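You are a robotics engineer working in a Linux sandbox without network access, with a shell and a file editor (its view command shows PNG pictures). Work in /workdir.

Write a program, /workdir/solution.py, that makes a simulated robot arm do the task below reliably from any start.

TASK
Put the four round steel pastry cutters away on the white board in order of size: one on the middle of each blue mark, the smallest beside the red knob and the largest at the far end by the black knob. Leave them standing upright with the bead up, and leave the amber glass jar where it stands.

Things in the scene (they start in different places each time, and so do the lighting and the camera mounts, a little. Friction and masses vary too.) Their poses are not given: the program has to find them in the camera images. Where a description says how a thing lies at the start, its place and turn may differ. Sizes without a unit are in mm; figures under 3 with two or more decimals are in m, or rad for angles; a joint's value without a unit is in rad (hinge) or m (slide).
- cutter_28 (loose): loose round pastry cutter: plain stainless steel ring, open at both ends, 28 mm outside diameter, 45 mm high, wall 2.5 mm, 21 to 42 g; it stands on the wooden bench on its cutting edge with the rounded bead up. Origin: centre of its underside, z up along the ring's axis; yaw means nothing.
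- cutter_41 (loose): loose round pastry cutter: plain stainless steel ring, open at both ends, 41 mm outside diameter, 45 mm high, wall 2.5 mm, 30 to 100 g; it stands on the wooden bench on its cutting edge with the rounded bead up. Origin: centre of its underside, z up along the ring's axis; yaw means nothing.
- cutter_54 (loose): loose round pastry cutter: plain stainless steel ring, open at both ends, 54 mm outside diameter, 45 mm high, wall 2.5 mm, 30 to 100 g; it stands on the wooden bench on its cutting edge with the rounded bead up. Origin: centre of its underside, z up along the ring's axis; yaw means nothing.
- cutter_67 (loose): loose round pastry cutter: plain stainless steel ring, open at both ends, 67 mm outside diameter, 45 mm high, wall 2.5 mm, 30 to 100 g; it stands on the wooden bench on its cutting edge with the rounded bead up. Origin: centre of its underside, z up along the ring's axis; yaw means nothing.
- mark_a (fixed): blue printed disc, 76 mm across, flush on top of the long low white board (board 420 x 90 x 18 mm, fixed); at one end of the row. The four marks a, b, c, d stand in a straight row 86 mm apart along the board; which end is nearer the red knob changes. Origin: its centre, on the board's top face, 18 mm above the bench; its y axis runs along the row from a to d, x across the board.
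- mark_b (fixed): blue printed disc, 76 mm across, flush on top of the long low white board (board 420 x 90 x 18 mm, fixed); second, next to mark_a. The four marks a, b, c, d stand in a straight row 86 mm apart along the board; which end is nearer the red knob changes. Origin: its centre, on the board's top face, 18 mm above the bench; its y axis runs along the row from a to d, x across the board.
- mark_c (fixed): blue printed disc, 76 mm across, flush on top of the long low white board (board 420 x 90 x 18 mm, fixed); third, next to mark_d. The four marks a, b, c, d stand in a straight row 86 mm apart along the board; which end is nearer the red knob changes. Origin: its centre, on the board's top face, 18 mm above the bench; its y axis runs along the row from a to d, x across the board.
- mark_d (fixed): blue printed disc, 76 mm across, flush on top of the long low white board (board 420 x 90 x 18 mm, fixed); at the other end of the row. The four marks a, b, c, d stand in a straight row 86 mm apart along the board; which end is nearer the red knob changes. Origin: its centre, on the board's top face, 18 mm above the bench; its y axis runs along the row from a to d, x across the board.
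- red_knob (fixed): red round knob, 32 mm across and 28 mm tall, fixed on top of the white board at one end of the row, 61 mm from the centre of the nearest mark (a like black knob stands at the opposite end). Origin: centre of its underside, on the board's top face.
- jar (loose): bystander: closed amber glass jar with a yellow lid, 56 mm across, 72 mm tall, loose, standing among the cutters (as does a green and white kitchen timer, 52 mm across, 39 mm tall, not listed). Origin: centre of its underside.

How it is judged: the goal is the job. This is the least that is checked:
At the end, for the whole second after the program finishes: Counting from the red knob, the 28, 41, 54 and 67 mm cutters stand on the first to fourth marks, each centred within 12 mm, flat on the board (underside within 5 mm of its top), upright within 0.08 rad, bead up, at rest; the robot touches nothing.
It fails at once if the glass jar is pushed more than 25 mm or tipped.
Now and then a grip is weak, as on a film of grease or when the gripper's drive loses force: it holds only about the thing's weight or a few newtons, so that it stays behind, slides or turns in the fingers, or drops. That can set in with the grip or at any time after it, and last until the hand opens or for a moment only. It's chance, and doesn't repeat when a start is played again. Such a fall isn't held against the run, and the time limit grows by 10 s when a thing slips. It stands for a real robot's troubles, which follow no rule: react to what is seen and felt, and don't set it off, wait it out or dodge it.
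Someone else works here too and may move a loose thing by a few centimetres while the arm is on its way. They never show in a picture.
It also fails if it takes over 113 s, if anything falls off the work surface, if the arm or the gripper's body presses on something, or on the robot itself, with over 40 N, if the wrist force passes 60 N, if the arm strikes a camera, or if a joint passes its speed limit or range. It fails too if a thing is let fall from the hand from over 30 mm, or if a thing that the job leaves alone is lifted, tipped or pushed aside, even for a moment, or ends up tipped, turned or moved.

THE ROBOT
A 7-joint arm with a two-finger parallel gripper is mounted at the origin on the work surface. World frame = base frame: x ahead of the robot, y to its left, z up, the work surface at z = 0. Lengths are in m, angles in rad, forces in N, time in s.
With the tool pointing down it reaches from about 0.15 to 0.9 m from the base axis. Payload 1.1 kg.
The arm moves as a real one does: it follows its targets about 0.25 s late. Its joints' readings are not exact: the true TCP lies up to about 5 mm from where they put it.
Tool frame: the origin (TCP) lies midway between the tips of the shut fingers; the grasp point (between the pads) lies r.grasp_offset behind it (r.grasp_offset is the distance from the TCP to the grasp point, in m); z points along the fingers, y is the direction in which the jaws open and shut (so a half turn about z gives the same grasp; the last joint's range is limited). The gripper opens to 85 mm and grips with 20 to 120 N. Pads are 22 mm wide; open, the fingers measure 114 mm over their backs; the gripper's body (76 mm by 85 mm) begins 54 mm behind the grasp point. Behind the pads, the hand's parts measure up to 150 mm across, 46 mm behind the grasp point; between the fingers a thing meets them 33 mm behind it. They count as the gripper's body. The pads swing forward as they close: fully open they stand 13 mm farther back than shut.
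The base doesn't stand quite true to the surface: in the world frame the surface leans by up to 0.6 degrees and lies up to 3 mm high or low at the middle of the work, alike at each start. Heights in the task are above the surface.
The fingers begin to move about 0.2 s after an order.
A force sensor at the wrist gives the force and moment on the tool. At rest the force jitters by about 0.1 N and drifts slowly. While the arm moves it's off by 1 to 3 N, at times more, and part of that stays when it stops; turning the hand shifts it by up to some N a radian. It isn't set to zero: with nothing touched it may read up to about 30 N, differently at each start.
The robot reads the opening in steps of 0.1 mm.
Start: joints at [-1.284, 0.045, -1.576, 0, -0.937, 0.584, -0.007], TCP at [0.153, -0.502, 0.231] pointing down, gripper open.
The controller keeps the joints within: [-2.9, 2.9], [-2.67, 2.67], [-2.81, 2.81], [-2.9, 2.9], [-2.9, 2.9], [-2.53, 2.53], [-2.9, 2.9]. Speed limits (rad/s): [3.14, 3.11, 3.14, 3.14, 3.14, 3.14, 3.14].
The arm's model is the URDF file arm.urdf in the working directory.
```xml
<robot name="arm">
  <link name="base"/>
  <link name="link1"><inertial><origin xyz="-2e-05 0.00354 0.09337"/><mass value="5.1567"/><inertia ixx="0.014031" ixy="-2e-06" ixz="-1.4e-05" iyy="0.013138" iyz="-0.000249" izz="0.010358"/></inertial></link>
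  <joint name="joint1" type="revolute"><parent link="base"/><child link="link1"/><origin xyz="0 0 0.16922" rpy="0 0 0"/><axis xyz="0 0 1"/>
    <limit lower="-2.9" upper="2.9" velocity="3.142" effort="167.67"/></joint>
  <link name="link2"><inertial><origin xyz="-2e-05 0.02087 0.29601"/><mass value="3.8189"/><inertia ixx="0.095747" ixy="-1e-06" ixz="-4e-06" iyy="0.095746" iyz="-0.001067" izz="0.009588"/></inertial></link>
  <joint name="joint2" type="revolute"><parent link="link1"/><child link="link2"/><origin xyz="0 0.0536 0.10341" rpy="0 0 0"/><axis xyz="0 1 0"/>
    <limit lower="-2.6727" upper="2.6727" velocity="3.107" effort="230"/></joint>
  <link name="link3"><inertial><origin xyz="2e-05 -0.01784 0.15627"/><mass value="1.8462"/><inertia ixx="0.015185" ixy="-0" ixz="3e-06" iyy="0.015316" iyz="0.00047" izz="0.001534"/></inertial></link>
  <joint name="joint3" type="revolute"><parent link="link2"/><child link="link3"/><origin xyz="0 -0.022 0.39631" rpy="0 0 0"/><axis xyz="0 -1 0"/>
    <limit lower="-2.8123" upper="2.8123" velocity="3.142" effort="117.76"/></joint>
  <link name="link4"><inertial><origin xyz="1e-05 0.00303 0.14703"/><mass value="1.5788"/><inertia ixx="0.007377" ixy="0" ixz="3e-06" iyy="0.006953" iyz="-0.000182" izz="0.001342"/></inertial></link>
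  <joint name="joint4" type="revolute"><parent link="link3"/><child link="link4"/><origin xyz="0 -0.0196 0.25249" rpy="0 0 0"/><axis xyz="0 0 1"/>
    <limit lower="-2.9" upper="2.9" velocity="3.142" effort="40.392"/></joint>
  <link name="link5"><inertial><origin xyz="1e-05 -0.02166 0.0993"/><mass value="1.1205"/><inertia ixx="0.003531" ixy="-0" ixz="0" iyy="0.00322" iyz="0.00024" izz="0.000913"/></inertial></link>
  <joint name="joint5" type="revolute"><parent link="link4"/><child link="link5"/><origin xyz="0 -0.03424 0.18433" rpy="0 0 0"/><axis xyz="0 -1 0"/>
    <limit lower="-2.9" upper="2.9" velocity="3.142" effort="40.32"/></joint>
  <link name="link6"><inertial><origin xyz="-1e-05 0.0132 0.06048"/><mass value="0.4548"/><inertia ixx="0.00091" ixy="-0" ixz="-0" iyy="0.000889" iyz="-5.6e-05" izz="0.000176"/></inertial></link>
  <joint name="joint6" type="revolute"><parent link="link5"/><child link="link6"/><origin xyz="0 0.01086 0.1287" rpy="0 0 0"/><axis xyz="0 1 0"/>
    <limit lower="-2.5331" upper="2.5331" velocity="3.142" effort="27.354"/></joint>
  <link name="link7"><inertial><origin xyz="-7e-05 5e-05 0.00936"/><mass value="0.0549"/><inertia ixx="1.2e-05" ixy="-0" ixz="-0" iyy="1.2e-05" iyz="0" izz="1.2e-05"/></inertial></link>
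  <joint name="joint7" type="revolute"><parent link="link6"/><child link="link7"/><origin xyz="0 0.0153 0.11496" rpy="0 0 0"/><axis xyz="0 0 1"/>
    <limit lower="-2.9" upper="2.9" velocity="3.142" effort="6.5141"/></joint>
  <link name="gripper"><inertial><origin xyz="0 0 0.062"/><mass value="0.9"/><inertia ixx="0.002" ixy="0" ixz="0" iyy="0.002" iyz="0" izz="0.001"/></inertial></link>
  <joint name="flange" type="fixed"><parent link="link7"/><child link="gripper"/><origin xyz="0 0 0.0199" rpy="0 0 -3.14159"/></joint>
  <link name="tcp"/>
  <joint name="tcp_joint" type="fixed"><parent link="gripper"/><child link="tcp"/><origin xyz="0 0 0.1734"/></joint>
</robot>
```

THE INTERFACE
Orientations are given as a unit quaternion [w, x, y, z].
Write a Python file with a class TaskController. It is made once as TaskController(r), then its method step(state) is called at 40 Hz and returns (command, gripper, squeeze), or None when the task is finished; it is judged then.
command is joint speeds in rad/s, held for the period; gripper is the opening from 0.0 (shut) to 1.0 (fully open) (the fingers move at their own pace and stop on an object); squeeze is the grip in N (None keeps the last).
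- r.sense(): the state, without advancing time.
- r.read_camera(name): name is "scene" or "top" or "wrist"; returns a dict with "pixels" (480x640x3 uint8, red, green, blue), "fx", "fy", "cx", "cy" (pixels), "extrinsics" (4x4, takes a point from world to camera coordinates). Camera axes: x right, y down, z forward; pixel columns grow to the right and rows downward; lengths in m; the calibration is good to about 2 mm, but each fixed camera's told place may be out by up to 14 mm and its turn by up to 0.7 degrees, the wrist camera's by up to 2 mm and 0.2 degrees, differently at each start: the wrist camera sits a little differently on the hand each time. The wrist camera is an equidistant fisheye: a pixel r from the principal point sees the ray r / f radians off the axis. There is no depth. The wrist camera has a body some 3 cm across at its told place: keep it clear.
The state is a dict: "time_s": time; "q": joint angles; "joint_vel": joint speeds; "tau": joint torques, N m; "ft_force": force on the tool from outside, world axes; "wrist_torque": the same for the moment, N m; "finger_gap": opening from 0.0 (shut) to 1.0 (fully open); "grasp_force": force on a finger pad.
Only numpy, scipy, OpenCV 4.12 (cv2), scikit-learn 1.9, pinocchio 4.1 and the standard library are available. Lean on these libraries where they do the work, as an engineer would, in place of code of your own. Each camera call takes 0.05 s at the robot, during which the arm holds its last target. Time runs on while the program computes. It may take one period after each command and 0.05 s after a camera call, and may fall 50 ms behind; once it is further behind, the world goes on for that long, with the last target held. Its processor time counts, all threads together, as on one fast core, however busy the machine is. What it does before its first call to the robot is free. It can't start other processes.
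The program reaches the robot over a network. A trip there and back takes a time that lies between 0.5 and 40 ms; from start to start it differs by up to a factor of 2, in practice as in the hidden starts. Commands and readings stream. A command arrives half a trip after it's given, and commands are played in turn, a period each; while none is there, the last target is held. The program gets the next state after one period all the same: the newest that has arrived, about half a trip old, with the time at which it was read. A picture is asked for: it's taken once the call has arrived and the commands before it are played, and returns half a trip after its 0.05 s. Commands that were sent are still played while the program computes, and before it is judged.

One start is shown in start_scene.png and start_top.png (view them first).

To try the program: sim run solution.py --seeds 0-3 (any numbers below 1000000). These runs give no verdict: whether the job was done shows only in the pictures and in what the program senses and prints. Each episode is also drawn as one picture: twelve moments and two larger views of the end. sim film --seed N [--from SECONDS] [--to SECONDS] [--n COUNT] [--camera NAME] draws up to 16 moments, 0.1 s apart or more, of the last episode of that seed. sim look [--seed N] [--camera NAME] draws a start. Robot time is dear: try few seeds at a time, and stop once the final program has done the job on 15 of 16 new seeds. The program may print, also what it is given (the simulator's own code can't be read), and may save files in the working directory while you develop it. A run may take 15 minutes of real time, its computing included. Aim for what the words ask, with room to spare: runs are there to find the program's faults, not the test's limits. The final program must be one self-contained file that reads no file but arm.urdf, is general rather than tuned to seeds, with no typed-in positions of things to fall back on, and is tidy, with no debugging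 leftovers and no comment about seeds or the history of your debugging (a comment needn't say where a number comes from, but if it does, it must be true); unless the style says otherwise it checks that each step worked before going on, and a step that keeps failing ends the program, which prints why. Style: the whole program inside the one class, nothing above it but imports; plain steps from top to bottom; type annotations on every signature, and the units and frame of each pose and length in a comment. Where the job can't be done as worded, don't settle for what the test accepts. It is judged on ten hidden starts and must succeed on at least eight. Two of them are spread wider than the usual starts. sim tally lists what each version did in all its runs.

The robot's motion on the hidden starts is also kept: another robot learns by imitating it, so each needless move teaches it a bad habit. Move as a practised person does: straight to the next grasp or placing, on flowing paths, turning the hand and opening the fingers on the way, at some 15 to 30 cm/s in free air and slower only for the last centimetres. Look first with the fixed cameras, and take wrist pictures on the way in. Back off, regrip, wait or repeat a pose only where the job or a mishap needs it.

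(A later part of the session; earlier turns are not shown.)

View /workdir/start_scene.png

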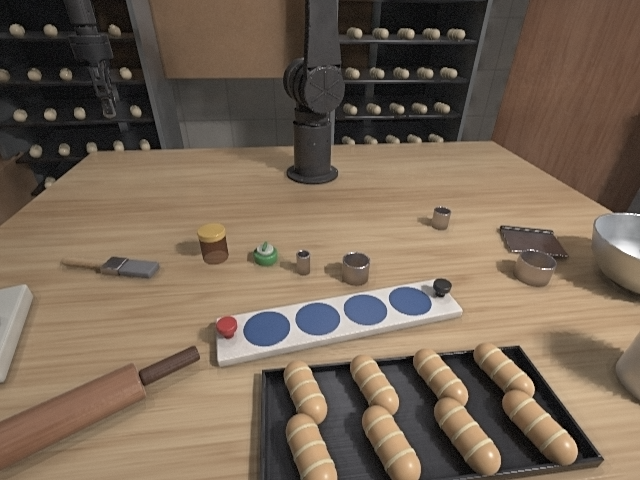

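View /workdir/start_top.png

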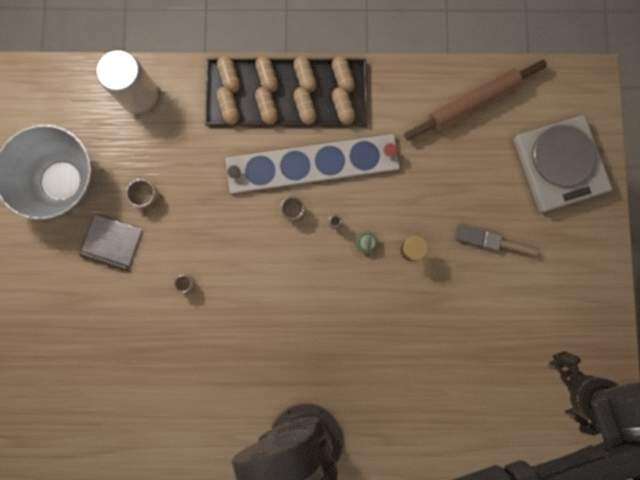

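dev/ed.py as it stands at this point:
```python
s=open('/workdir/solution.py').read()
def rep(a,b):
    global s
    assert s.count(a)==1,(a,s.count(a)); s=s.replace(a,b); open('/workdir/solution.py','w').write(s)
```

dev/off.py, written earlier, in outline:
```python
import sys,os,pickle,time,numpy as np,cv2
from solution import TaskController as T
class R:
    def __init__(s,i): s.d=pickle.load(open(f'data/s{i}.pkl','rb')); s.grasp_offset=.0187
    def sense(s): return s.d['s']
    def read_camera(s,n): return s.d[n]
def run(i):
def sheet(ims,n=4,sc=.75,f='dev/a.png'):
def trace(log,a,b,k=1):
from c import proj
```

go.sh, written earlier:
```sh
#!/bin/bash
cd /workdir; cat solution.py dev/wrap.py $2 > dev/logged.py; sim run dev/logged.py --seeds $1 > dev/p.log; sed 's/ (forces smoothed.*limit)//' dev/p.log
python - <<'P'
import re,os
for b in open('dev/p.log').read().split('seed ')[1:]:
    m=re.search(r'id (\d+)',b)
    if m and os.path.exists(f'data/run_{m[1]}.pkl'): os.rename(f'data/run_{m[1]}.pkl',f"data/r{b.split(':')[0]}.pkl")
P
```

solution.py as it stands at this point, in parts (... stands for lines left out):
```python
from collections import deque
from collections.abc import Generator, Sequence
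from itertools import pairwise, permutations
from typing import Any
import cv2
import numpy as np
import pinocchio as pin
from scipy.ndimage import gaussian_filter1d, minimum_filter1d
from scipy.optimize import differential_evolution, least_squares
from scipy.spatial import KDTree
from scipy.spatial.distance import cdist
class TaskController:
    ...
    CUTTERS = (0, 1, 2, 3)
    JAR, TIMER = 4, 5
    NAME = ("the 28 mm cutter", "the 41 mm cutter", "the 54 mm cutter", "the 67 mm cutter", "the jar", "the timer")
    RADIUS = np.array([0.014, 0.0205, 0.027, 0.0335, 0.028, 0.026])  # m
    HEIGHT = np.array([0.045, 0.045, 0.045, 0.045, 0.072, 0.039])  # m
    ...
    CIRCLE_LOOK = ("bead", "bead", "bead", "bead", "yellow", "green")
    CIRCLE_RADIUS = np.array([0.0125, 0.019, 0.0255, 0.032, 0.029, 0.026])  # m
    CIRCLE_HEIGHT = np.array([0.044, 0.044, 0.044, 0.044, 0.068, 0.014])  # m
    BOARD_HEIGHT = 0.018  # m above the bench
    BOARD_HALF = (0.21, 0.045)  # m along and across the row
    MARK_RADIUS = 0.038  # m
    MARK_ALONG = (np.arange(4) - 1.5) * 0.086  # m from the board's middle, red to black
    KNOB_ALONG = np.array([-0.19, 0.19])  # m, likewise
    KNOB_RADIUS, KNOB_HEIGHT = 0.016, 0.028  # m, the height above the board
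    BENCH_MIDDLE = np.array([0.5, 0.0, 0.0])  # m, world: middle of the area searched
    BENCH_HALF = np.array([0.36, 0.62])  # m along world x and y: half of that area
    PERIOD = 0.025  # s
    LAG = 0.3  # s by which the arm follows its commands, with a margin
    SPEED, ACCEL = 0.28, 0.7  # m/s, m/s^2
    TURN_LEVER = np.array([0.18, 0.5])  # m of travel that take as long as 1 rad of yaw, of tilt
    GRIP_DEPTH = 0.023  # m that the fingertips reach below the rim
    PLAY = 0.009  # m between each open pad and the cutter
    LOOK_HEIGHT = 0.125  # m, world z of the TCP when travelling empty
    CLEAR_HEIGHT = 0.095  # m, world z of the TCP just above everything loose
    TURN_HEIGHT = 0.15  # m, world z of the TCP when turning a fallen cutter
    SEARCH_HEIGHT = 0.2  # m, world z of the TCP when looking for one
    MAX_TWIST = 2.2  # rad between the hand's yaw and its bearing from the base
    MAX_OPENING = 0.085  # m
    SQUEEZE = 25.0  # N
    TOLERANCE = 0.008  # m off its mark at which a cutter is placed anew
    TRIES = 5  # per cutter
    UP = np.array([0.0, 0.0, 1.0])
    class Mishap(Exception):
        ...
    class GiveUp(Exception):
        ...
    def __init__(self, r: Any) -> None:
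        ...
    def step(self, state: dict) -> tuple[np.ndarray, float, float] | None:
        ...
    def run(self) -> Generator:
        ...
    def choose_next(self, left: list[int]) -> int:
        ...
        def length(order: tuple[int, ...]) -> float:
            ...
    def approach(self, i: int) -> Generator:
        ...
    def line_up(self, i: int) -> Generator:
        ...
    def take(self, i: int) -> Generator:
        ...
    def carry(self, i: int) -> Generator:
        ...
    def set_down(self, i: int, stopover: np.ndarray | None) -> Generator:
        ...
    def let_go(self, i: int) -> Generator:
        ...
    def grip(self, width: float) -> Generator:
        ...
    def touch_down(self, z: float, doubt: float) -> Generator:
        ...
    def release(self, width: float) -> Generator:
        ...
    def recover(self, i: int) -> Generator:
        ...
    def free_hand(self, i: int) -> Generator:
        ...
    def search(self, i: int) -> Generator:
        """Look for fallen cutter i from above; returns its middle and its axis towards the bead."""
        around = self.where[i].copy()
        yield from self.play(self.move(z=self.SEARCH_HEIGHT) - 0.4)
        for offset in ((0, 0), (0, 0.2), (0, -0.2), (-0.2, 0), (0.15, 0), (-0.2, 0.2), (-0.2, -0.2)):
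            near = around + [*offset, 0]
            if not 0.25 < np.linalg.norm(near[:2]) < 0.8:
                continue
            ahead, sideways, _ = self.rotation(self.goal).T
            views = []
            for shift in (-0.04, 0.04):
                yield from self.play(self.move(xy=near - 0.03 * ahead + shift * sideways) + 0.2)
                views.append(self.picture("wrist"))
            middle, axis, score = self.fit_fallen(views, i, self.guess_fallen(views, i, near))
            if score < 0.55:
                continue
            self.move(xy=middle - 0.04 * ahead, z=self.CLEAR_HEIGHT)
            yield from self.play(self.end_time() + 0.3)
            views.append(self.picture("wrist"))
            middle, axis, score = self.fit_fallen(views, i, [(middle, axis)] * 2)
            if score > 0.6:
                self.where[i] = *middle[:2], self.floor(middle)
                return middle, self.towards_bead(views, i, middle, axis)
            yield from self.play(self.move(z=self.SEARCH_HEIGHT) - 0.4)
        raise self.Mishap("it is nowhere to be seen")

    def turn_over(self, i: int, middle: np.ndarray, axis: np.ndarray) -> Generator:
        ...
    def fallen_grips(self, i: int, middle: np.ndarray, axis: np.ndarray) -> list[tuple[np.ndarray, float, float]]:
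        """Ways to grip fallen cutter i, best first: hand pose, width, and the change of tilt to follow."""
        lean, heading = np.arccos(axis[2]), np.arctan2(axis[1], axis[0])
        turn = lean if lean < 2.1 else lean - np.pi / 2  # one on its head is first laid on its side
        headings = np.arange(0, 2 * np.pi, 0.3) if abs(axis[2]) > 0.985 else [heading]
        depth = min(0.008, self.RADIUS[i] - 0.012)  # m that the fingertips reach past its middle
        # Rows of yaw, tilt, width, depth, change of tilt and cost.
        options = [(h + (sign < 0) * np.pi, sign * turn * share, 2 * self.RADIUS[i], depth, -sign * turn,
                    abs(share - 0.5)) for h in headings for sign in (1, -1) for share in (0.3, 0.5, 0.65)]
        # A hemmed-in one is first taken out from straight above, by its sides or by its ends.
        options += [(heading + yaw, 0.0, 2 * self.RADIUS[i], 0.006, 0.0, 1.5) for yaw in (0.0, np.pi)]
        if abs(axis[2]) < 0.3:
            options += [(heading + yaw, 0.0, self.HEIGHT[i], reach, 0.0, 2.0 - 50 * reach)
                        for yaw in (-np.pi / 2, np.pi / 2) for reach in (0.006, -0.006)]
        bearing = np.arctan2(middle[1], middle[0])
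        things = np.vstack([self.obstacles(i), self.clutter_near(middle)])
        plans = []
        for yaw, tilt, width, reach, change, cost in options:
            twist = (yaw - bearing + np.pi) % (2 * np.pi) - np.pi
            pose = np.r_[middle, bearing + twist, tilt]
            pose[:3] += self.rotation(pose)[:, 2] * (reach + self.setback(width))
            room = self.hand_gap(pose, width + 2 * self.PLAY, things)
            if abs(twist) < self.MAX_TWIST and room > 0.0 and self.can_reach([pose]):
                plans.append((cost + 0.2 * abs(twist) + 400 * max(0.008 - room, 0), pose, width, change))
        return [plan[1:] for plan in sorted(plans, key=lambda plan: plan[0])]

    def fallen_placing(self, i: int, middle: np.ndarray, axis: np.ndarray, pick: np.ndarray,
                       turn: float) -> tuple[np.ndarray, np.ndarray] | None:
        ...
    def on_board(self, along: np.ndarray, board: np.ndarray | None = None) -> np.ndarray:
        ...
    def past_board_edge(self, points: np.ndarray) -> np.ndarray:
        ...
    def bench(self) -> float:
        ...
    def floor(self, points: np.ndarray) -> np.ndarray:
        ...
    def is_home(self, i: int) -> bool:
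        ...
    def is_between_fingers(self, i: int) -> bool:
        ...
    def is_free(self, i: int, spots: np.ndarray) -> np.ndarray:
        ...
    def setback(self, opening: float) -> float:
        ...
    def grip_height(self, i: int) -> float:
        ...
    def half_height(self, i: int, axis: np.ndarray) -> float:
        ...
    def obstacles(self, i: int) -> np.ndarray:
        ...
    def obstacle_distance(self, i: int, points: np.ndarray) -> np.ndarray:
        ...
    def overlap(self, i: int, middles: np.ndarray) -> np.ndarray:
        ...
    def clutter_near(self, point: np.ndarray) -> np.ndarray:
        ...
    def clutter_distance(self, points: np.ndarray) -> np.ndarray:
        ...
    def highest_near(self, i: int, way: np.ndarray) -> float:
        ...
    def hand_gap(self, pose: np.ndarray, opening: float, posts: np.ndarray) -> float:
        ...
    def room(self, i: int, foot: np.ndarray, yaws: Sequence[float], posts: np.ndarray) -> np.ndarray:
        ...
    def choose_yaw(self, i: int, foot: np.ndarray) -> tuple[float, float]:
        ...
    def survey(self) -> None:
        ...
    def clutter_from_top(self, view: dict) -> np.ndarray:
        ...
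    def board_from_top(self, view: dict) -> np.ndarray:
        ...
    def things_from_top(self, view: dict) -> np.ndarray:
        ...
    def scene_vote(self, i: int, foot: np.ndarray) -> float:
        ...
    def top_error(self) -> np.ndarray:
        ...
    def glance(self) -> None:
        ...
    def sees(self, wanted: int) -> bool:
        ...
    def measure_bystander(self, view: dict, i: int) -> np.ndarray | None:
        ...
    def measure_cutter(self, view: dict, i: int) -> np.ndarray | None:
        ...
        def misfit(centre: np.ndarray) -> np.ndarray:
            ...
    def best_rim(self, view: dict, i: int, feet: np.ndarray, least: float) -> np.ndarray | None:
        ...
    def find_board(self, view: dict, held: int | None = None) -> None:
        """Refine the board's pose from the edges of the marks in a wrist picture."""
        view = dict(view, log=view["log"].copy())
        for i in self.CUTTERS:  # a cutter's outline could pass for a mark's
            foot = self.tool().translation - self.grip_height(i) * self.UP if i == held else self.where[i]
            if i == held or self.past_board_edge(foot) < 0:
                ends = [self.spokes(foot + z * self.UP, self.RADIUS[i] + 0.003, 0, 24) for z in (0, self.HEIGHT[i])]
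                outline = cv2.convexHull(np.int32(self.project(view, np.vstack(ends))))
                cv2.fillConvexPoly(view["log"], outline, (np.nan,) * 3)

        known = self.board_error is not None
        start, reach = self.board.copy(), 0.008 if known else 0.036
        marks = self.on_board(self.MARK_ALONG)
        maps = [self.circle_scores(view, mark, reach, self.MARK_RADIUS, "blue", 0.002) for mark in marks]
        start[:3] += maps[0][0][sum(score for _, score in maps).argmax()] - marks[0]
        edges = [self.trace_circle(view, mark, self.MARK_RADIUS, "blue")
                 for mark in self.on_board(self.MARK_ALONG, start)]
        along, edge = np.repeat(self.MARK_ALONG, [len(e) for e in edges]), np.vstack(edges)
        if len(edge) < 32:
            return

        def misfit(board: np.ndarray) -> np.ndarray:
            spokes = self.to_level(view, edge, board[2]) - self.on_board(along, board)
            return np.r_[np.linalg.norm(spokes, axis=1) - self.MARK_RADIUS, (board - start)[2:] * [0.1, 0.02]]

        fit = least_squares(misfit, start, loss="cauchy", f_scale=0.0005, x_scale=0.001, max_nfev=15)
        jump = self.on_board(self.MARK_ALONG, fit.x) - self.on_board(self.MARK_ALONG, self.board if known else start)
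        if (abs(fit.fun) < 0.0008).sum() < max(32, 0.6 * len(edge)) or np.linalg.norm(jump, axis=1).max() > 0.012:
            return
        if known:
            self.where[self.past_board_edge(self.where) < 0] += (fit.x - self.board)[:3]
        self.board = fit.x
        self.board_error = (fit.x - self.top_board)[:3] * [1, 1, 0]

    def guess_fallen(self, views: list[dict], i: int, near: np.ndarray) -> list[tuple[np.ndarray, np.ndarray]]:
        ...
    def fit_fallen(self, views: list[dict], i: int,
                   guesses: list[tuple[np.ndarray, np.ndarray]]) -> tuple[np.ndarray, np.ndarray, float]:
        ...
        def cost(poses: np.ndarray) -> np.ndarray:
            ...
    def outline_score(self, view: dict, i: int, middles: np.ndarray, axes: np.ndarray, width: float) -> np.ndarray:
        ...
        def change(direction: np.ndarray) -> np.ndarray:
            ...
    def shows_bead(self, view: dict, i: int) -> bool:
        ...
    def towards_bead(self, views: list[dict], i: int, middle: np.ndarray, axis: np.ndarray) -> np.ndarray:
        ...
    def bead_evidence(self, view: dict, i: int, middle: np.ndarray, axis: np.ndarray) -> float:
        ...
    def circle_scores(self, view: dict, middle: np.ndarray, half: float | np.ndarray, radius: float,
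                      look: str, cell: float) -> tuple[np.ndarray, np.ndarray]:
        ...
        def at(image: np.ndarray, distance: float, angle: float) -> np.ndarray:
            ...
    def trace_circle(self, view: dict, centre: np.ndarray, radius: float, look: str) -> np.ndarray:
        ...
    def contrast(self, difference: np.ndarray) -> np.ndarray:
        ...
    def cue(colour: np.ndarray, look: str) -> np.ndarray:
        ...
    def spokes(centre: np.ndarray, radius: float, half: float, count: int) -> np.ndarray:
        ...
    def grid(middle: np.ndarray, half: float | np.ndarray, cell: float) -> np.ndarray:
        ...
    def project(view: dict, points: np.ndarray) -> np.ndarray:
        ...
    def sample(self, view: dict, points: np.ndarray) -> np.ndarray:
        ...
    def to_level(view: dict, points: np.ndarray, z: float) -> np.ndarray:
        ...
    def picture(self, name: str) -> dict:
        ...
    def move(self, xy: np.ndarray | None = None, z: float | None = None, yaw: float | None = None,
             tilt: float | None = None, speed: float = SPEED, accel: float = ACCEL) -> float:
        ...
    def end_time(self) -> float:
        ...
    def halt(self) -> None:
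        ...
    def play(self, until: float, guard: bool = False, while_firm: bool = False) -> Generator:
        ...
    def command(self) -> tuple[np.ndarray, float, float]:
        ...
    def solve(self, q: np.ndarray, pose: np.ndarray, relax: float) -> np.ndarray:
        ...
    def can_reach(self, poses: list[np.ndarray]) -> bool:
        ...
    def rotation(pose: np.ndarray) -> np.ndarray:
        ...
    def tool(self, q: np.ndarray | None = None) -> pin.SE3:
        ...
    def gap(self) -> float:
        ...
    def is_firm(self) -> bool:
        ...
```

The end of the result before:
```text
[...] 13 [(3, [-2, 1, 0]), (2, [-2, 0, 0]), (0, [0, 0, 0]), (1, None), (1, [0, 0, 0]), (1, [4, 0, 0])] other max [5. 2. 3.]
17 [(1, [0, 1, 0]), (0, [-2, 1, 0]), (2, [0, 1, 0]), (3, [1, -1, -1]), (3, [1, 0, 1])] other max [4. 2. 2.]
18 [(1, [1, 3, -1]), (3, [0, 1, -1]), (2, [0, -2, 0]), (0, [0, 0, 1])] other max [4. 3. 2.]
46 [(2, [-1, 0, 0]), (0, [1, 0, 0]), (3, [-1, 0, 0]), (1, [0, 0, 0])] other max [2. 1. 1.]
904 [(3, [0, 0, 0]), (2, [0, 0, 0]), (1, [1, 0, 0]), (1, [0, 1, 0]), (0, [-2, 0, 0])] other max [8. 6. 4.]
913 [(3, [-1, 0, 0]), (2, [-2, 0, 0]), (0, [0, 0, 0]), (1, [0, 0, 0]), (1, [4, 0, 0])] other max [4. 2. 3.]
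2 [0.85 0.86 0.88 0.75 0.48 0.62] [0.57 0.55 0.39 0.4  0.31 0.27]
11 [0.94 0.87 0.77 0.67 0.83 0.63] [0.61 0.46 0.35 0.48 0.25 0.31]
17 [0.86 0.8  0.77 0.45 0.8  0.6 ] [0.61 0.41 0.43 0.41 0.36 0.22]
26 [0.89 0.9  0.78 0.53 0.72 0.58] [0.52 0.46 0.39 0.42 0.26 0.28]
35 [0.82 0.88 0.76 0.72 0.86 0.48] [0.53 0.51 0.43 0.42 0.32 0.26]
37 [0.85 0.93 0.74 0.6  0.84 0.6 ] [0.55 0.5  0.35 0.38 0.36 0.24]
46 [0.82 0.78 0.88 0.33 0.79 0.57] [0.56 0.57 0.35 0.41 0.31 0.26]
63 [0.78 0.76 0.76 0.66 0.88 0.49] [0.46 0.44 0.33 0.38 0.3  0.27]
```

```bash
cd /workdir/dev; python - <<'E'
from ed import rep
rep("jump = self.on_board(self.MARK_ALONG, fit.x) - self.on_board(self.MARK_ALONG, self.board if known else start)","jump = self.on_board(along, fit.x) - self.on_board(along, self.board if known else start)")
rep("np.linalg.norm(jump, axis=1).max() > 0.012","np.linalg.norm(jump, axis=1).max() > 0.014")
rep("0.008 if known else 0.036","0.01 if known else 0.036")
rep('''                self.where[i] = *middle[:2], self.floor(middle)
''','''                middle[2] = max(middle[2], self.bench() + self.half_height(i, axis))
                self.where[i] = *middle[:2], self.floor(middle)
''')
rep("2 * self.RADIUS[i], 0.006, 0.0, 1.5)","2 * self.RADIUS[i], depth, 0.0, 1.5)")
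rep("for reach in (0.006, -0.006)","for reach in (depth, -0.006)")
E
./go.sh 3,11 dev/drop2.py | grep -v -e ' t='; python - <<'E'
from off import *
for s in (3,11):
  log=run(s)[0]; d={}
  for l in log: d[l[3]]=max(d.get(l[3],0),round(float(np.linalg.norm(l[0]['ft_force']-log[0][0]['ft_force']))))
  print({k:v for k,v in d.items() if v>15})
E
```

```bash
cd /workdir; sed -n 1,425p solution.py
```

```text
seed 3: ran (66.09 s, 3.66 s of it while the program computed)
  peaks: {'wrist_N': 21.97, 'joint_speed': 0.5}; upsets: ['cutter_28 was moved 25 mm at 1.6 s']
  printed:
    id 926438
      forced drop 0 4.8
    The grip on the 28 mm cutter went slack.
    Mishap with the 28 mm cutter: it slipped from the fingers
       fit [ 0.5413 -0.1694  0.0153] [-0.9849  0.0915  0.147 ] 0.8000922049824899
       fit [ 0.5403 -0.1694  0.0147] [-0.9932  0.0931  0.0694] 0.8256540391285903
       plan [-0.9932  0.0931  0.0694] [ 0.5403 -0.1694  0.0154 -0.0935  0.    ] 0.0 [ 0.5003 -0.2094  0.0154  1.1744  0.    ]
       fit [ 0.5035 -0.2086  0.0155] [0.381  0.9246 0.0066] 0.8434921874318503
       fit [ 0.5034 -0.2086  0.0149] [ 0.3832  0.9237 -0.0009] 0.8165029794591305
       plan [-0.3832 -0.9237  0.0009] [ 0.5041 -0.207   0.0146  1.1776 -0.7849] 1.57 [ 0.5018 -0.208   0.0231 -0.3929  0.7849]
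    The grip on the 41 mm cutter went slack.
      forced drop 1 54.2
    The grip on the 41 mm cutter went slack.
    Mishap with the 41 mm cutter: it slipped from the fingers
    All four cutters stand on their marks.
    off mm [1.9 1.2 0.4 2.6]
seed 11: ran (64.46 s, 3.49 s of it while the program computed)
  peaks: {'wrist_N': 20.95, 'joint_speed': 0.58}
  printed:
    id 115534
      forced drop 1 4.9
    The grip on the 41 mm cutter went slack.
    Mishap with the 41 mm cutter: it slipped from the fingers
       fit [ 0.5025 -0.1183  0.0176] [-0.9981  0.0515  0.034 ] 0.7880157915311811
       fit [ 0.5038 -0.1189  0.018 ] [-0.999   0.0433 -0.0125] 0.7739826257051607
       plan [-0.999   0.0433 -0.0125] [ 0.5038 -0.1189  0.0093 -0.0433  0.    ] 0.0 [ 0.4238 -0.2389  0.0093  1.0575  0.    ]
       fit [ 0.4276 -0.2413  0.0186] [ 0.4892  0.8718 -0.0264] 0.7713018880157096
       fit [ 0.4276 -0.2413  0.0191] [ 0.4941  0.8691 -0.0241] 0.7620595285702485
       plan [-0.4941 -0.8691  0.0241] [ 0.4309 -0.2356  0.0124  1.0538 -0.7734] 1.55 [ 0.3812 -0.2428  0.0137  0.2286  0.7734]
      forced drop 0 58.6
    The grip on the 28 mm cutter went slack.
    Mishap with the 28 mm cutter: it slipped from the fingers
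    Mishap with the 28 mm cutter: there is no room for the fingers
    Mishap with the 28 mm cutter: there is no room for the fingers
    Mishap with the 28 mm cutter: there is no room for the fingers
    Mishap with the 28 mm cutter: there is no room for the fingers
    Stopped: the 28 mm cutter is not on its mark after 5 tries
    off mm [183.    3.2   3.6   5.9]
seed 3 drawn, picture: /workdir/pics/film_98_3.png
seed 11 drawn, picture: /workdir/pics/film_98_11.png
2 run
{'touch_down': 19, 'carry3': 18, 'let_go3': 23, 'let_go1': 20, 'carry2': 19}
{'touch_down': 20, 'let_go1': 20, 'carry2': 16, 'let_go2': 18, 'take3': 18, 'carry3': 22, 'let_go3': 22}
```

```text
from collections import deque
from collections.abc import Generator, Sequence
from itertools import pairwise, permutations
from typing import Any

import cv2
import numpy as np
import pinocchio as pin
from scipy.ndimage import gaussian_filter1d, minimum_filter1d
from scipy.optimize import differential_evolution, least_squares
from scipy.spatial import KDTree
from scipy.spatial.distance import cdist


class TaskController:
    """Puts four pastry cutters on the board's marks, smallest by the red knob.

    Lengths are in m, angles in rad, times in s and forces in N. Points are in
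    the world frame unless a comment says otherwise. A hand pose is
    [x, y, z, yaw, tilt]: the TCP, the heading of the tool's x axis (the
    camera's side) and the lean about the jaw axis (0 points straight down).
    Steps that take time are generators that yield one command per period.
    """

    # Loose things, by index: the cutters from small to large, the jar, the timer.
    CUTTERS = (0, 1, 2, 3)
    JAR, TIMER = 4, 5
    NAME = ("the 28 mm cutter", "the 41 mm cutter", "the 54 mm cutter", "the 67 mm cutter", "the jar", "the timer")
    RADIUS = np.array([0.014, 0.0205, 0.027, 0.0335, 0.028, 0.026])  # m
    HEIGHT = np.array([0.045, 0.045, 0.045, 0.045, 0.072, 0.039])  # m
    # The circle each is recognised by: its look, radius and height over the underside.
    CIRCLE_LOOK = ("bead", "bead", "bead", "bead", "yellow", "green")
    CIRCLE_RADIUS = np.array([0.0125, 0.019, 0.0255, 0.032, 0.029, 0.026])  # m
    CIRCLE_HEIGHT = np.array([0.044, 0.044, 0.044, 0.044, 0.068, 0.014])  # m

    BOARD_HEIGHT = 0.018  # m above the bench
    BOARD_HALF = (0.21, 0.045)  # m along and across the row
    MARK_RADIUS = 0.038  # m
    MARK_ALONG = (np.arange(4) - 1.5) * 0.086  # m from the board's middle, red to black
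    KNOB_ALONG = np.array([-0.19, 0.19])  # m, likewise
    KNOB_RADIUS, KNOB_HEIGHT = 0.016, 0.028  # m, the height above the board

    BENCH_MIDDLE = np.array([0.5, 0.0, 0.0])  # m, world: middle of the area searched
    BENCH_HALF = np.array([0.36, 0.62])  # m along world x and y: half of that area

    PERIOD = 0.025  # s
    LAG = 0.3  # s by which the arm follows its commands, with a margin
    SPEED, ACCEL = 0.28, 0.7  # m/s, m/s^2
    TURN_LEVER = np.array([0.18, 0.5])  # m of travel that take as long as 1 rad of yaw, of tilt
    GRIP_DEPTH = 0.023  # m that the fingertips reach below the rim
    PLAY = 0.009  # m between each open pad and the cutter
    LOOK_HEIGHT = 0.125  # m, world z of the TCP when travelling empty
    CLEAR_HEIGHT = 0.095  # m, world z of the TCP just above everything loose
    TURN_HEIGHT = 0.15  # m, world z of the TCP when turning a fallen cutter
    SEARCH_HEIGHT = 0.2  # m, world z of the TCP when looking for one
    MAX_TWIST = 2.2  # rad between the hand's yaw and its bearing from the base
    MAX_OPENING = 0.085  # m
    SQUEEZE = 25.0  # N
    TOLERANCE = 0.008  # m off its mark at which a cutter is placed anew
    TRIES = 5  # per cutter
    UP = np.array([0.0, 0.0, 1.0])

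    class Mishap(Exception):
        """A step did not work and may be tried again."""

    class GiveUp(Exception):
        """The job cannot go on."""

    def __init__(self, r: Any) -> None:
        cv2.setNumThreads(1)
        self.robot = r
        self.model = pin.buildModelFromUrdf("arm.urdf")
        self.data = self.model.createData()
        self.tcp_frame = self.model.getFrameId("tcp")
        self.state = r.sense()
        self.q_rest = np.array(self.state["q"])  # rad, preferred posture
        self.q = self.q_rest.copy()  # rad, commanded joints
        start = self.tool()
        yaw = np.arctan2(start.rotation[1, 0], start.rotation[0, 0])
        self.pose = np.r_[start.translation, yaw, 0.0]  # commanded hand pose
        self.goal = self.pose.copy()  # hand pose once all strokes are played
        self.strokes = []  # per stroke, the changes of hand pose still to make, one per period
        self.forces = deque(maxlen=12)  # N, world: the latest wrist readings
        self.clock = 0.0  # s of commands given
        self.opening = self.MAX_OPENING  # m, commanded
        self.held_width = None  # m across what is in the fingers
        self.taken_at = None  # hand pose at which that was gripped
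        self.lost_at = None  # m, world: the TCP when it slipped out
        self.tumbled = False  # whether the cutter being recovered may have turned over
        self.job = self.run()

    def step(self, state: dict) -> tuple[np.ndarray, float, float] | None:
        self.state = state
        self.forces.append(np.array(state["ft_force"]))
        return next(self.job, None)

    # ------------------------------------------------------------------ the job

    def run(self) -> Generator:
        try:
            self.survey()
            tries = [0] * 4
            while left := [i for i in self.CUTTERS if not self.is_home(i)]:
                i = self.choose_next(left)
                tries[i] += 1
                if tries[i] > self.TRIES:
                    raise self.GiveUp(f"{self.NAME[i]} is not on its mark after {self.TRIES} tries")
                try:
                    if not self.is_between_fingers(i):
                        yield from self.approach(i)
                        if self.is_home(i):
                            continue
                        yield from self.line_up(i)
                    yield from self.take(i)
                    stopover = yield from self.carry(i)
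                    yield from self.set_down(i, stopover)
                    yield from self.let_go(i)
                except self.Mishap as mishap:
                    print(f"Mishap with {self.NAME[i]}: {mishap}")
                    yield from self.recover(i)
            print("All four cutters stand on their marks.")
        except self.GiveUp as reason:
            print(f"Stopped: {reason}")
        yield from self.play(self.end_time() + self.LAG)

    def choose_next(self, left: list[int]) -> int:
        """The first cutter of the shortest round, putting off one that is hemmed in or whose mark is taken."""
        marks = self.on_board(self.MARK_ALONG)

        def length(order: tuple[int, ...]) -> float:
            starts = np.vstack([self.goal[:3], marks[list(order[:-1])]])
            return np.linalg.norm((self.where[list(order)] - starts)[:, :2], axis=1).sum()

        handicap = {}  # m of detour worth making to put a cutter off
        for i in left:
            tight = max(0.0, 0.008 - self.choose_yaw(i, self.where[i])[1])
            blocked = self.obstacle_distance(i, marks)[i] < self.RADIUS[i] + 0.005
            handicap[i] = 100 * tight + 10 * blocked - self.is_between_fingers(i)
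        return min(permutations(left), key=lambda order: length(order) + handicap[order[0]])[0]

    def approach(self, i: int) -> Generator:
        """Travel over cutter i, and find it with the wrist camera on the way in."""
        close = np.linalg.norm(self.where[i, :2] - self.goal[:2]) < 0.02
        height = self.CLEAR_HEIGHT if close else self.LOOK_HEIGHT
        if self.pose[2] < height:
            self.move(z=height)
            yield from self.play(self.end_time() - 0.3)
        self.opening = 2 * (self.RADIUS[i] + self.PLAY)
        end = self.move(xy=self.where[i], z=height, yaw=self.choose_yaw(i, self.where[i])[0])
        yield from self.play(end - 0.2)
        if not self.sees(i):
            yield from self.play(end + 0.1)
            if not self.sees(i):
                raise self.Mishap("it is not where it was seen")

    def line_up(self, i: int) -> Generator:
        """Sink to just above cutter i, and look once more in case anything was moved."""
        for _ in range(self.TRIES):
            aim = self.where[i].copy()
            yaw, room = self.choose_yaw(i, aim)
            if room < 0.0:
                raise self.Mishap("there is no room for the fingers")
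            yield from self.play(self.move(xy=aim, yaw=yaw) - 0.4)
            end = self.move(z=aim[2] + self.grip_height(i) + self.GRIP_DEPTH + 0.02)
            yield from self.play(end - 0.12, guard=True)
            if not self.sees(i):
                raise self.Mishap("it was lost from sight")
            moved = np.linalg.norm((self.where[i] - aim)[:2]) > 0.006
            if not moved and self.room(i, self.where[i], [yaw], self.obstacles(i))[0] > 0.0:
                return
            yield from self.play(self.move(z=self.CLEAR_HEIGHT) - 0.15)
        raise self.Mishap("it keeps moving")

    def take(self, i: int) -> Generator:
        """Lower the fingers around upright cutter i and close them."""
        self.move(xy=self.where[i])
        end = self.move(z=self.where[i, 2] + self.grip_height(i), speed=0.1)
        yield from self.play(end + 0.05, guard=True)
        yield from self.grip(2 * self.RADIUS[i])

    def carry(self, i: int) -> Generator:
        """Lift cutter i clear of what lies on the way and take it over its mark.

        If the grip goes slack, returns the nearest free place on the way (world), to regrip there.
        """
        start, mark = self.where[i].copy(), self.on_board(self.MARK_ALONG)[i]
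        way = np.linspace(start, mark, 60)
        end = self.move(z=self.highest_near(i, way) + 0.02 + self.grip_height(i))
        yield from self.play((self.clock + end) / 2, while_firm=True)
        if self.is_firm():
            end = self.move(xy=mark, yaw=self.choose_yaw(i, mark)[0])
            if self.board_error is None:  # see the marks before the cutter hides them
                yield from self.play(end - 0.5, guard=True, while_firm=True)
                self.find_board(self.picture("wrist"), i)
            yield from self.play(end - 0.22, guard=True, while_firm=True)
        if self.is_firm():
            return None

        print(f"The grip on {self.NAME[i]} went slack.")
        way[1:-1, 2] = self.floor(way[1:-1])
        places = np.vstack([mark, start, way[self.is_free(i, way)]])
        nearest = np.linalg.norm(places[:, :2] - self.pose[:2], axis=1).argmin()
        if nearest == 0:
            return None
        self.halt()
        return places[nearest]

    def set_down(self, i: int, stopover: np.ndarray | None) -> Generator:
        """Line held cutter i up with its mark, or with the stopover, and lower it onto that."""
        hand, view = self.tool(), self.picture("wrist")
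        self.find_board(view, i)
        if self.board_error is None and stopover is None:
            yield from self.play(self.end_time() + self.LAG)
            self.find_board(self.picture("wrist"), i)
        foot = np.array([0.0, 0.0, self.grip_height(i)])  # m, tool frame: the cutter's underside
        slides = np.mgrid[0:1, -3:4, -12:23].reshape(3, -1).T / 1000  # m, tool frame
        seen = self.best_rim(view, i, hand.translation + (foot + slides) @ hand.rotation.T, 0.2)
        slide = 0.02  # m down through the fingers, at worst
        if seen is not None:
            _, foot[1], slide = hand.actInv(seen) - foot
        self.where[i] = self.on_board(self.MARK_ALONG)[i] if stopover is None else stopover
        target = self.where[i] - self.rotation(self.goal) @ foot
        yield from self.play(self.move(xy=target) - 0.25)
        yield from self.touch_down(target[2], 0.001 if slide < 0.0055 else slide + 0.002)

    def let_go(self, i: int) -> Generator:
        """Open the fingers, rise if cutter i is on its mark, and check that it stands."""
        yield from self.release(2 * self.RADIUS[i])
        if self.is_home(i):
            yield from self.play(self.move(z=self.LOOK_HEIGHT) - 0.3)
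        if not self.sees(i):
            raise self.Mishap("it is not seen standing where it was put")

    def grip(self, width: float) -> Generator:
        """Close the fingers on something `width` m wide; grip anew if they stop on it without force."""
        for _ in range(self.TRIES):
            self.opening = 0.0
            deadline, touching = self.clock + 1.2, 0
            while touching < 10:
                yield self.command()
                touching += abs(self.gap() - width) < 0.004
                if touching > 2 and self.is_firm():
                    self.held_width, self.taken_at = width, self.goal.copy()
                    self.forces.clear()  # the closing pads press down, which is no knock
                    return
                if self.clock > deadline or self.gap() < width - 0.006:
                    raise self.Mishap("the fingers did not close on it")
            print("The grip is slack.")
            yield from self.release(width)
        raise self.GiveUp("the gripper gives no force")

    def touch_down(self, z: float, doubt: float) -> Generator:
        """Lower the load until it rests, expected at TCP height z (world), the last `doubt` m slowly.

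        Slack or greasy fingers pass on no force and slide down the cutter; then the depth ends the step.
        """
        unloaded, following = self.state["ft_force"][2], self.clock + self.LAG
        end, creeping = self.move(z=min(z + doubt, self.goal[2]), speed=0.15), False
        while not (creeping and self.clock >= end):
            load, above = self.state["ft_force"][2] - unloaded, self.tool().translation[2] - z
            if above > doubt + 0.012:
                if load > 10.0:
                    raise self.Mishap("something is in the way under it")
            elif load > 5.0 or (above < 0.002 and not self.is_firm() and self.clock > following):
                break
            if self.clock >= end:
                end, creeping = self.move(z=z - 0.01, speed=0.012) + 0.2, True
            yield from self.play(self.clock + self.PERIOD)
        self.halt()
        self.held_width = None

    def release(self, width: float) -> Generator:
        """Open the fingers clear of something `width` m wide, and use their delay for a glance."""
        self.opening = width + 2 * self.PLAY
        yield self.command()
        self.glance()
        deadline = self.clock + 2.0
        while self.gap() < width + 0.002:
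            if self.clock > deadline:
                raise self.GiveUp("the gripper does not open")
            yield self.command()

    # ------------------------------------------------------------------ mishaps

    def recover(self, i: int) -> Generator:
        """Get back to an empty hand and cutter i seen standing, bead up."""
        for _ in range(self.TRIES + 1):
            try:
                yield from self.free_hand(i)
                standing = self.sees(i)
                if not standing:
                    middle, axis = yield from self.search(i)
                    standing = abs(axis[2]) > 0.9 and self.sees(i)
                if standing:
                    if not self.tumbled:
                        return
                    yield from self.play(self.move(xy=self.where[i], z=self.CLEAR_HEIGHT) + 0.1)
                    if not self.sees(i):
                        continue
                    if self.shows_bead(self.picture("wrist"), i):
                        self.tumbled = False
                        return
                    middle, axis = self.where[i] + self.HEIGHT[i] / 2 * self.UP, -self.UP
                self.tumbled = True
                yield from self.turn_over(i, middle, axis)
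            except self.Mishap as mishap:
                print(f"Mishap with {self.NAME[i]}: {mishap}")
        raise self.GiveUp(f"{self.NAME[i]} could not be found and stood up")

    def free_hand(self, i: int) -> Generator:
        """Stop, put back cutter i if it is still held, open, and rise with the hand upright."""
        self.halt()
        if self.held_width is not None and self.gap() > self.held_width - 0.005:
            x, y, z, yaw, tilt = self.taken_at
            yield from self.play(self.move(z=self.TURN_HEIGHT) - 0.2)
            yield from self.play(self.move(xy=np.array([x, y]), yaw=yaw, tilt=tilt))
            yield from self.touch_down(z, 0.02)
            self.where[i] = x, y, self.floor(self.taken_at)
        if self.lost_at is not None:
            self.where[i] = *self.lost_at[:2], self.floor(self.lost_at)
            self.tumbled |= np.linalg.norm((self.lost_at - self.taken_at[:3])[:2]) > 0.02
        self.held_width = self.lost_at = None
        yield from self.release(max(2 * self.RADIUS[i], self.gap() * self.is_firm()))
        yield from self.play(self.move(z=max(self.CLEAR_HEIGHT, self.goal[2])) - 0.1)
        self.move(tilt=0.0)
        yield from self.play(self.end_time() + 0.2)

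    def search(self, i: int) -> Generator:
        """Look for fallen cutter i from above; returns its middle and its axis towards the bead."""
        around = self.where[i].copy()
        yield from self.play(self.move(z=self.SEARCH_HEIGHT) - 0.4)
        for offset in ((0, 0), (0, 0.2), (0, -0.2), (-0.2, 0), (0.15, 0), (-0.2, 0.2), (-0.2, -0.2)):
            near = around + [*offset, 0]
            if not 0.25 < np.linalg.norm(near[:2]) < 0.8:
                continue
            ahead, sideways, _ = self.rotation(self.goal).T
            views = []
            for shift in (-0.04, 0.04):
                yield from self.play(self.move(xy=near - 0.03 * ahead + shift * sideways) + 0.2)
                views.append(self.picture("wrist"))
            middle, axis, score = self.fit_fallen(views, i, self.guess_fallen(views, i, near))
            if score < 0.55:
                continue
            self.move(xy=middle - 0.04 * ahead, z=self.CLEAR_HEIGHT)
            yield from self.play(self.end_time() + 0.3)
            views.append(self.picture("wrist"))
            middle, axis, score = self.fit_fallen(views, i, [(middle, axis)] * 2)
            if score > 0.6:
                middle[2] = max(middle[2], self.bench() + self.half_height(i, axis))
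                self.where[i] = *middle[:2], self.floor(middle)
                return middle, self.towards_bead(views, i, middle, axis)
            yield from self.play(self.move(z=self.SEARCH_HEIGHT) - 0.4)
        raise self.Mishap("it is nowhere to be seen")

    def turn_over(self, i: int, middle: np.ndarray, axis: np.ndarray) -> Generator:
        """Take fallen cutter i with a leaning hand, turn its bead upwards and put it on the free bench."""
        for pick, width, turn in self.fallen_grips(i, middle, axis):
            if (placing := self.fallen_placing(i, middle, axis, pick, turn)) is not None:
                break
        else:
            raise self.GiveUp(f"{self.NAME[i]} has fallen where the hand cannot get at it")
        place, spot = placing
        self.opening = width + 2 * self.PLAY
        yield from self.play(self.move(xy=pick, z=self.LOOK_HEIGHT, yaw=pick[3], tilt=pick[4]) - 0.1)
        yield from self.play(self.move(z=pick[2] + 0.035) - 0.1, guard=True)
        yield from self.play(self.move(z=pick[2], speed=0.04) + 0.2, guard=True)
        yield from self.grip(width)
        yield from self.play(self.move(z=self.TURN_HEIGHT) - 0.25)
        yield from self.play(self.move(xy=place, yaw=place[3], tilt=place[4]) - 0.1)
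        self.where[i] = spot
        yield from self.touch_down(place[2], 0.008)
        yield from self.release(width)

    def fallen_grips(self, i: int, middle: np.ndarray, axis: np.ndarray) -> list[tuple[np.ndarray, float, float]]:
        """Ways to grip fallen cutter i, best first: hand pose, width, and the change of tilt to follow."""
        lean, heading = np.arccos(axis[2]), np.arctan2(axis[1], axis[0])
        turn = lean if lean < 2.1 else lean - np.pi / 2  # one on its head is first laid on its side
        headings = np.arange(0, 2 * np.pi, 0.3) if abs(axis[2]) > 0.985 else [heading]
        depth = min(0.008, self.RADIUS[i] - 0.012)  # m that the fingertips reach past its middle
        # Rows of yaw, tilt, width, depth, change of tilt and cost.
        options = [(h + (sign < 0) * np.pi, sign * turn * share, 2 * self.RADIUS[i], depth, -sign * turn,
                    abs(share - 0.5)) for h in headings for sign in (1, -1) for share in (0.3, 0.5, 0.65)]
        # A hemmed-in one is first taken out from straight above, by its sides or by its ends.
        options += [(heading + yaw, 0.0, 2 * self.RADIUS[i], depth, 0.0, 1.5) for yaw in (0.0, np.pi)]
        if abs(axis[2]) < 0.3:
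            options += [(heading + yaw, 0.0, self.HEIGHT[i], reach, 0.0, 2.0 - 50 * reach)
                        for yaw in (-np.pi / 2, np.pi / 2) for reach in (depth, -0.006)]
        bearing = np.arctan2(middle[1], middle[0])
        things = np.vstack([self.obstacles(i), self.clutter_near(middle)])
        plans = []
        for yaw, tilt, width, reach, change, cost in options:
            twist = (yaw - bearing + np.pi) % (2 * np.pi) - np.pi
            pose = np.r_[middle, bearing + twist, tilt]
            pose[:3] += self.rotation(pose)[:, 2] * (reach + self.setback(width))
            room = self.hand_gap(pose, width + 2 * self.PLAY, things)
            if abs(twist) < self.MAX_TWIST and room > 0.0 and self.can_reach([pose]):
                plans.append((cost + 0.2 * abs(twist) + 400 * max(0.008 - room, 0), pose, width, change))
        return [plan[1:] for plan in sorted(plans, key=lambda plan: plan[0])]

    def fallen_placing(self, i: int, middle: np.ndarray, axis: np.ndarray, pick: np.ndarray,
                       turn: float) -> tuple[np.ndarray, np.ndarray] | None:
        """A hand pose that puts cutter i, gripped at `pick` and turned, on the bench near by, and the spot."""
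        spots = self.grid(middle, 0.4, 0.04).reshape(-1, 3)
        handy = abs(np.linalg.norm(spots[:, :2], axis=1) - 0.48) < 0.12
        spots = spots[handy & self.is_free(i, spots) & (self.obstacle_distance(i, spots) > 0.08) & (spots[:, 0] > 0.25)]
        spots[:, 2] = self.bench()
        twists = np.radians([-120, -90, -45, 0, 45, 90, 120])
        for spot in spots[np.linalg.norm(spots - middle, axis=1).argsort()[:25]]:
            posts = np.vstack([self.obstacles(i), self.clutter_near(spot)])
            for yaw in sorted(np.arctan2(spot[1], spot[0]) + twists, key=lambda yaw: abs(yaw - pick[3])):
                pose = np.r_[spot, yaw, pick[4] + turn]
                swing = self.rotation(pose) @ self.rotation(pick).T
                pose[:3] += self.half_height(i, swing @ axis) * self.UP + swing @ (pick[:3] - middle)
                if self.hand_gap(pose, self.MAX_OPENING, posts) < 0.012 or not self.can_reach([pick, pose]):
                    continue
                laid = spot + self.RADIUS[i] * self.UP  # one only taken out must be easy to turn from there
                if turn or sum(bool(grip[2]) for grip in self.fallen_grips(i, laid, swing @ axis)) > 2:
                    return pose, spot
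        return None

    # ----------------------------------------------------------------- geometry

    def on_board(self, along: np.ndarray, board: np.ndarray | None = None) -> np.ndarray:
        """World points on the board's top, `along` m from its middle."""
        board = self.board if board is None else board
```

View /workdir/pics/film_98_11.png

```bash
cd /workdir/dev; python - <<'E'
from off import *
log,pics,ev=run(11); print(pics[-1]['where'],pics[-1]['board']); print('\n'.join(e[:200] for e in ev if float(e.split()[0])>56)[:2500])
E
```

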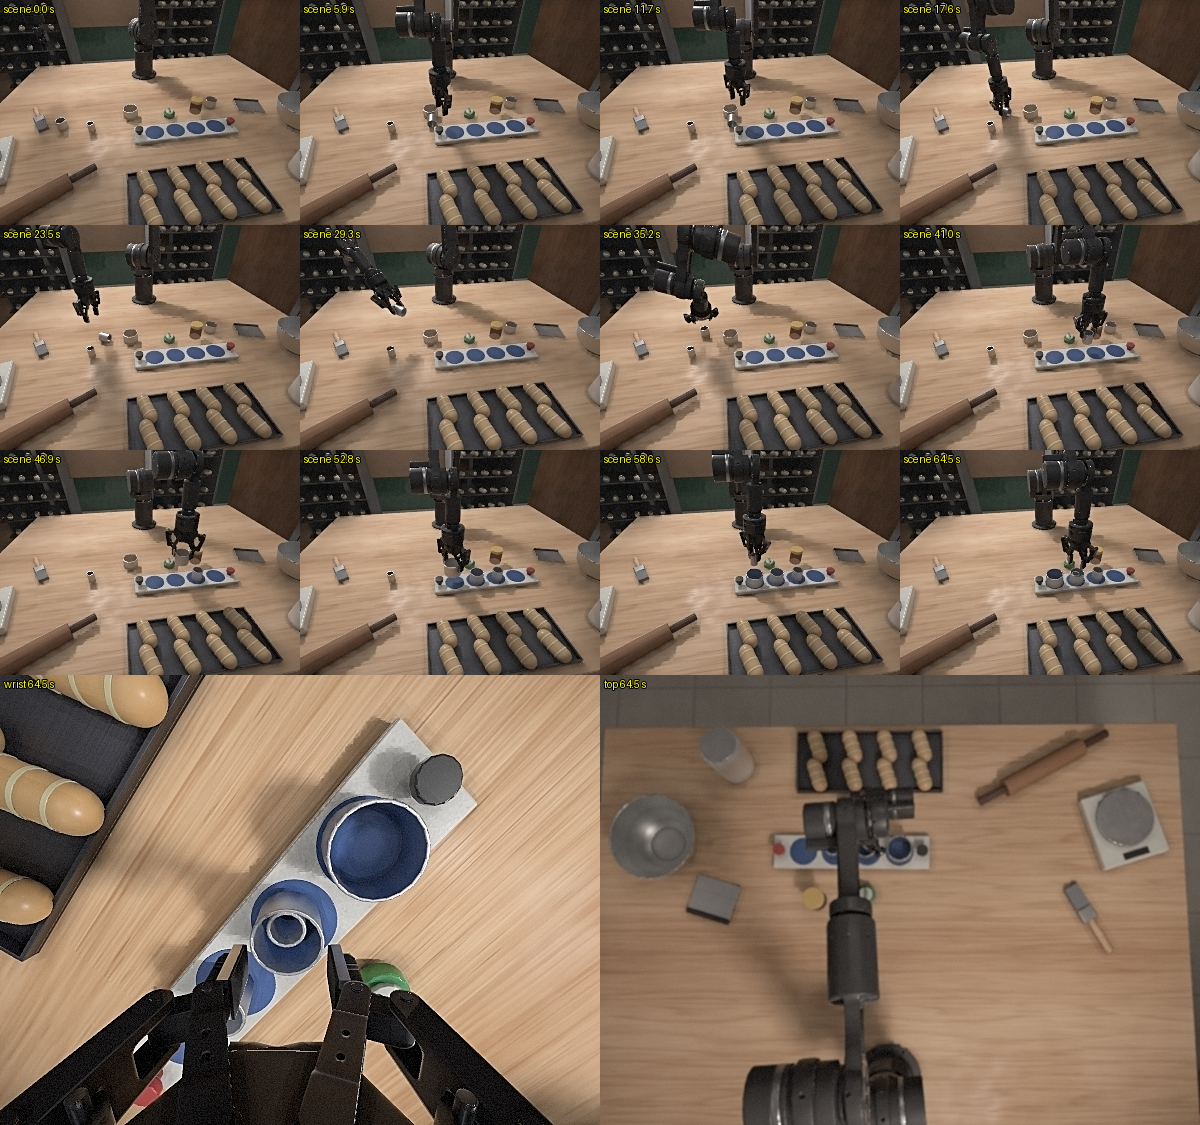

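```text
[[ 0.6017  0.046   0.0161]
 [ 0.5945  0.1398  0.0161]
 [ 0.5946  0.0541  0.0161]
 [ 0.589  -0.0347  0.0161]
 [ 0.4633  0.1881  0.    ]
 [ 0.4853  0.0488  0.    ]] [0.5933 0.1    0.0141 4.689 ]
56.89 carry0
58.84 set_down0
58.84 board [0.5933 0.1    0.0141 4.689 ] True
58.84 touch_down
59.07 MISHAP it slipped from the fingers
59.07 MISHAP it slipped from the fingers
59.07 recover0
59.07 free_hand0
59.69 sees free_hand0 True {0: [0.6004, 0.0449, 0.0161], 1: [0.5945, 0.1398, 0.0161], 2: [0.5933, 0.0536, 0.0161], 5: [0.4753, 0.0588, 0.0]}
60.65 sees free_hand0 True {0: [0.6016, 0.0456, 0.0161], 2: [0.5945, 0.0535, 0.0161], 3: [0.5889, -0.0354, 0.0161], 5: [0.4833, 0.0528, 0.0]}
60.65 approach0
60.92 sees approach0 True {0: [0.6017, 0.046, 0.0161], 2: [0.5946, 0.0543, 0.0161], 3: [0.5891, -0.0347, 0.0161], 5: [0.4853, 0.0488, 0.0]}
60.92 line_up0
60.92 MISHAP there is no room for the fingers
60.92 recover0
60.92 free_hand0
61.33 sees free_hand0 True {0: [0.6017, 0.0459, 0.0161], 2: [0.5946, 0.0542, 0.0161], 3: [0.589, -0.0347, 0.0161]}
61.33 approach0
61.33 sees approach0 True {0: [0.6017, 0.0459, 0.0161], 2: [0.5946, 0.0542, 0.0161], 3: [0.589, -0.0348, 0.0161]}
61.33 line_up0
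61.33 MISHAP there is no room for the fingers
61.33 recover0
61.33 free_hand0
61.79 sees free_hand0 True {0: [0.6017, 0.046, 0.0161], 2: [0.5946, 0.0542, 0.0161], 3: [0.589, -0.0347, 0.0161]}
61.79 approach0
61.79 sees approach0 True {0: [0.6017, 0.046, 0.0161], 2: [0.5947, 0.0542, 0.0161], 3: [0.589, -0.0347, 0.0161]}
61.79 line_up0
61.79 MISHAP there is no room for the fingers
61.79 recover0
61.79 free_hand0
62.25 sees free_hand0 True {0: [0.6017, 0.046, 0.0161], 2: [0.5946, 0.0542, 0.0161], 3: [0.5889, -0.0347, 0.0161]}
62.25 approach0
62.25 sees approach0 True {0: [0.6017, 0.046, 0.0161], 2: [0.5946, 0.0542, 0.0161], 3: [0.5889, -0.0347, 0.0161]}
62.25 line_up0
62.25 MISHAP there is no room for the fingers
62.25 recover0
62.25 free_hand0
62.71 sees free_hand0 True {0: [0.6017, 0.046, 0.0161], 2: [0.5946, 0.0541, 0.0161], 3: [0.589, -0.0347, 0.0161]}
```

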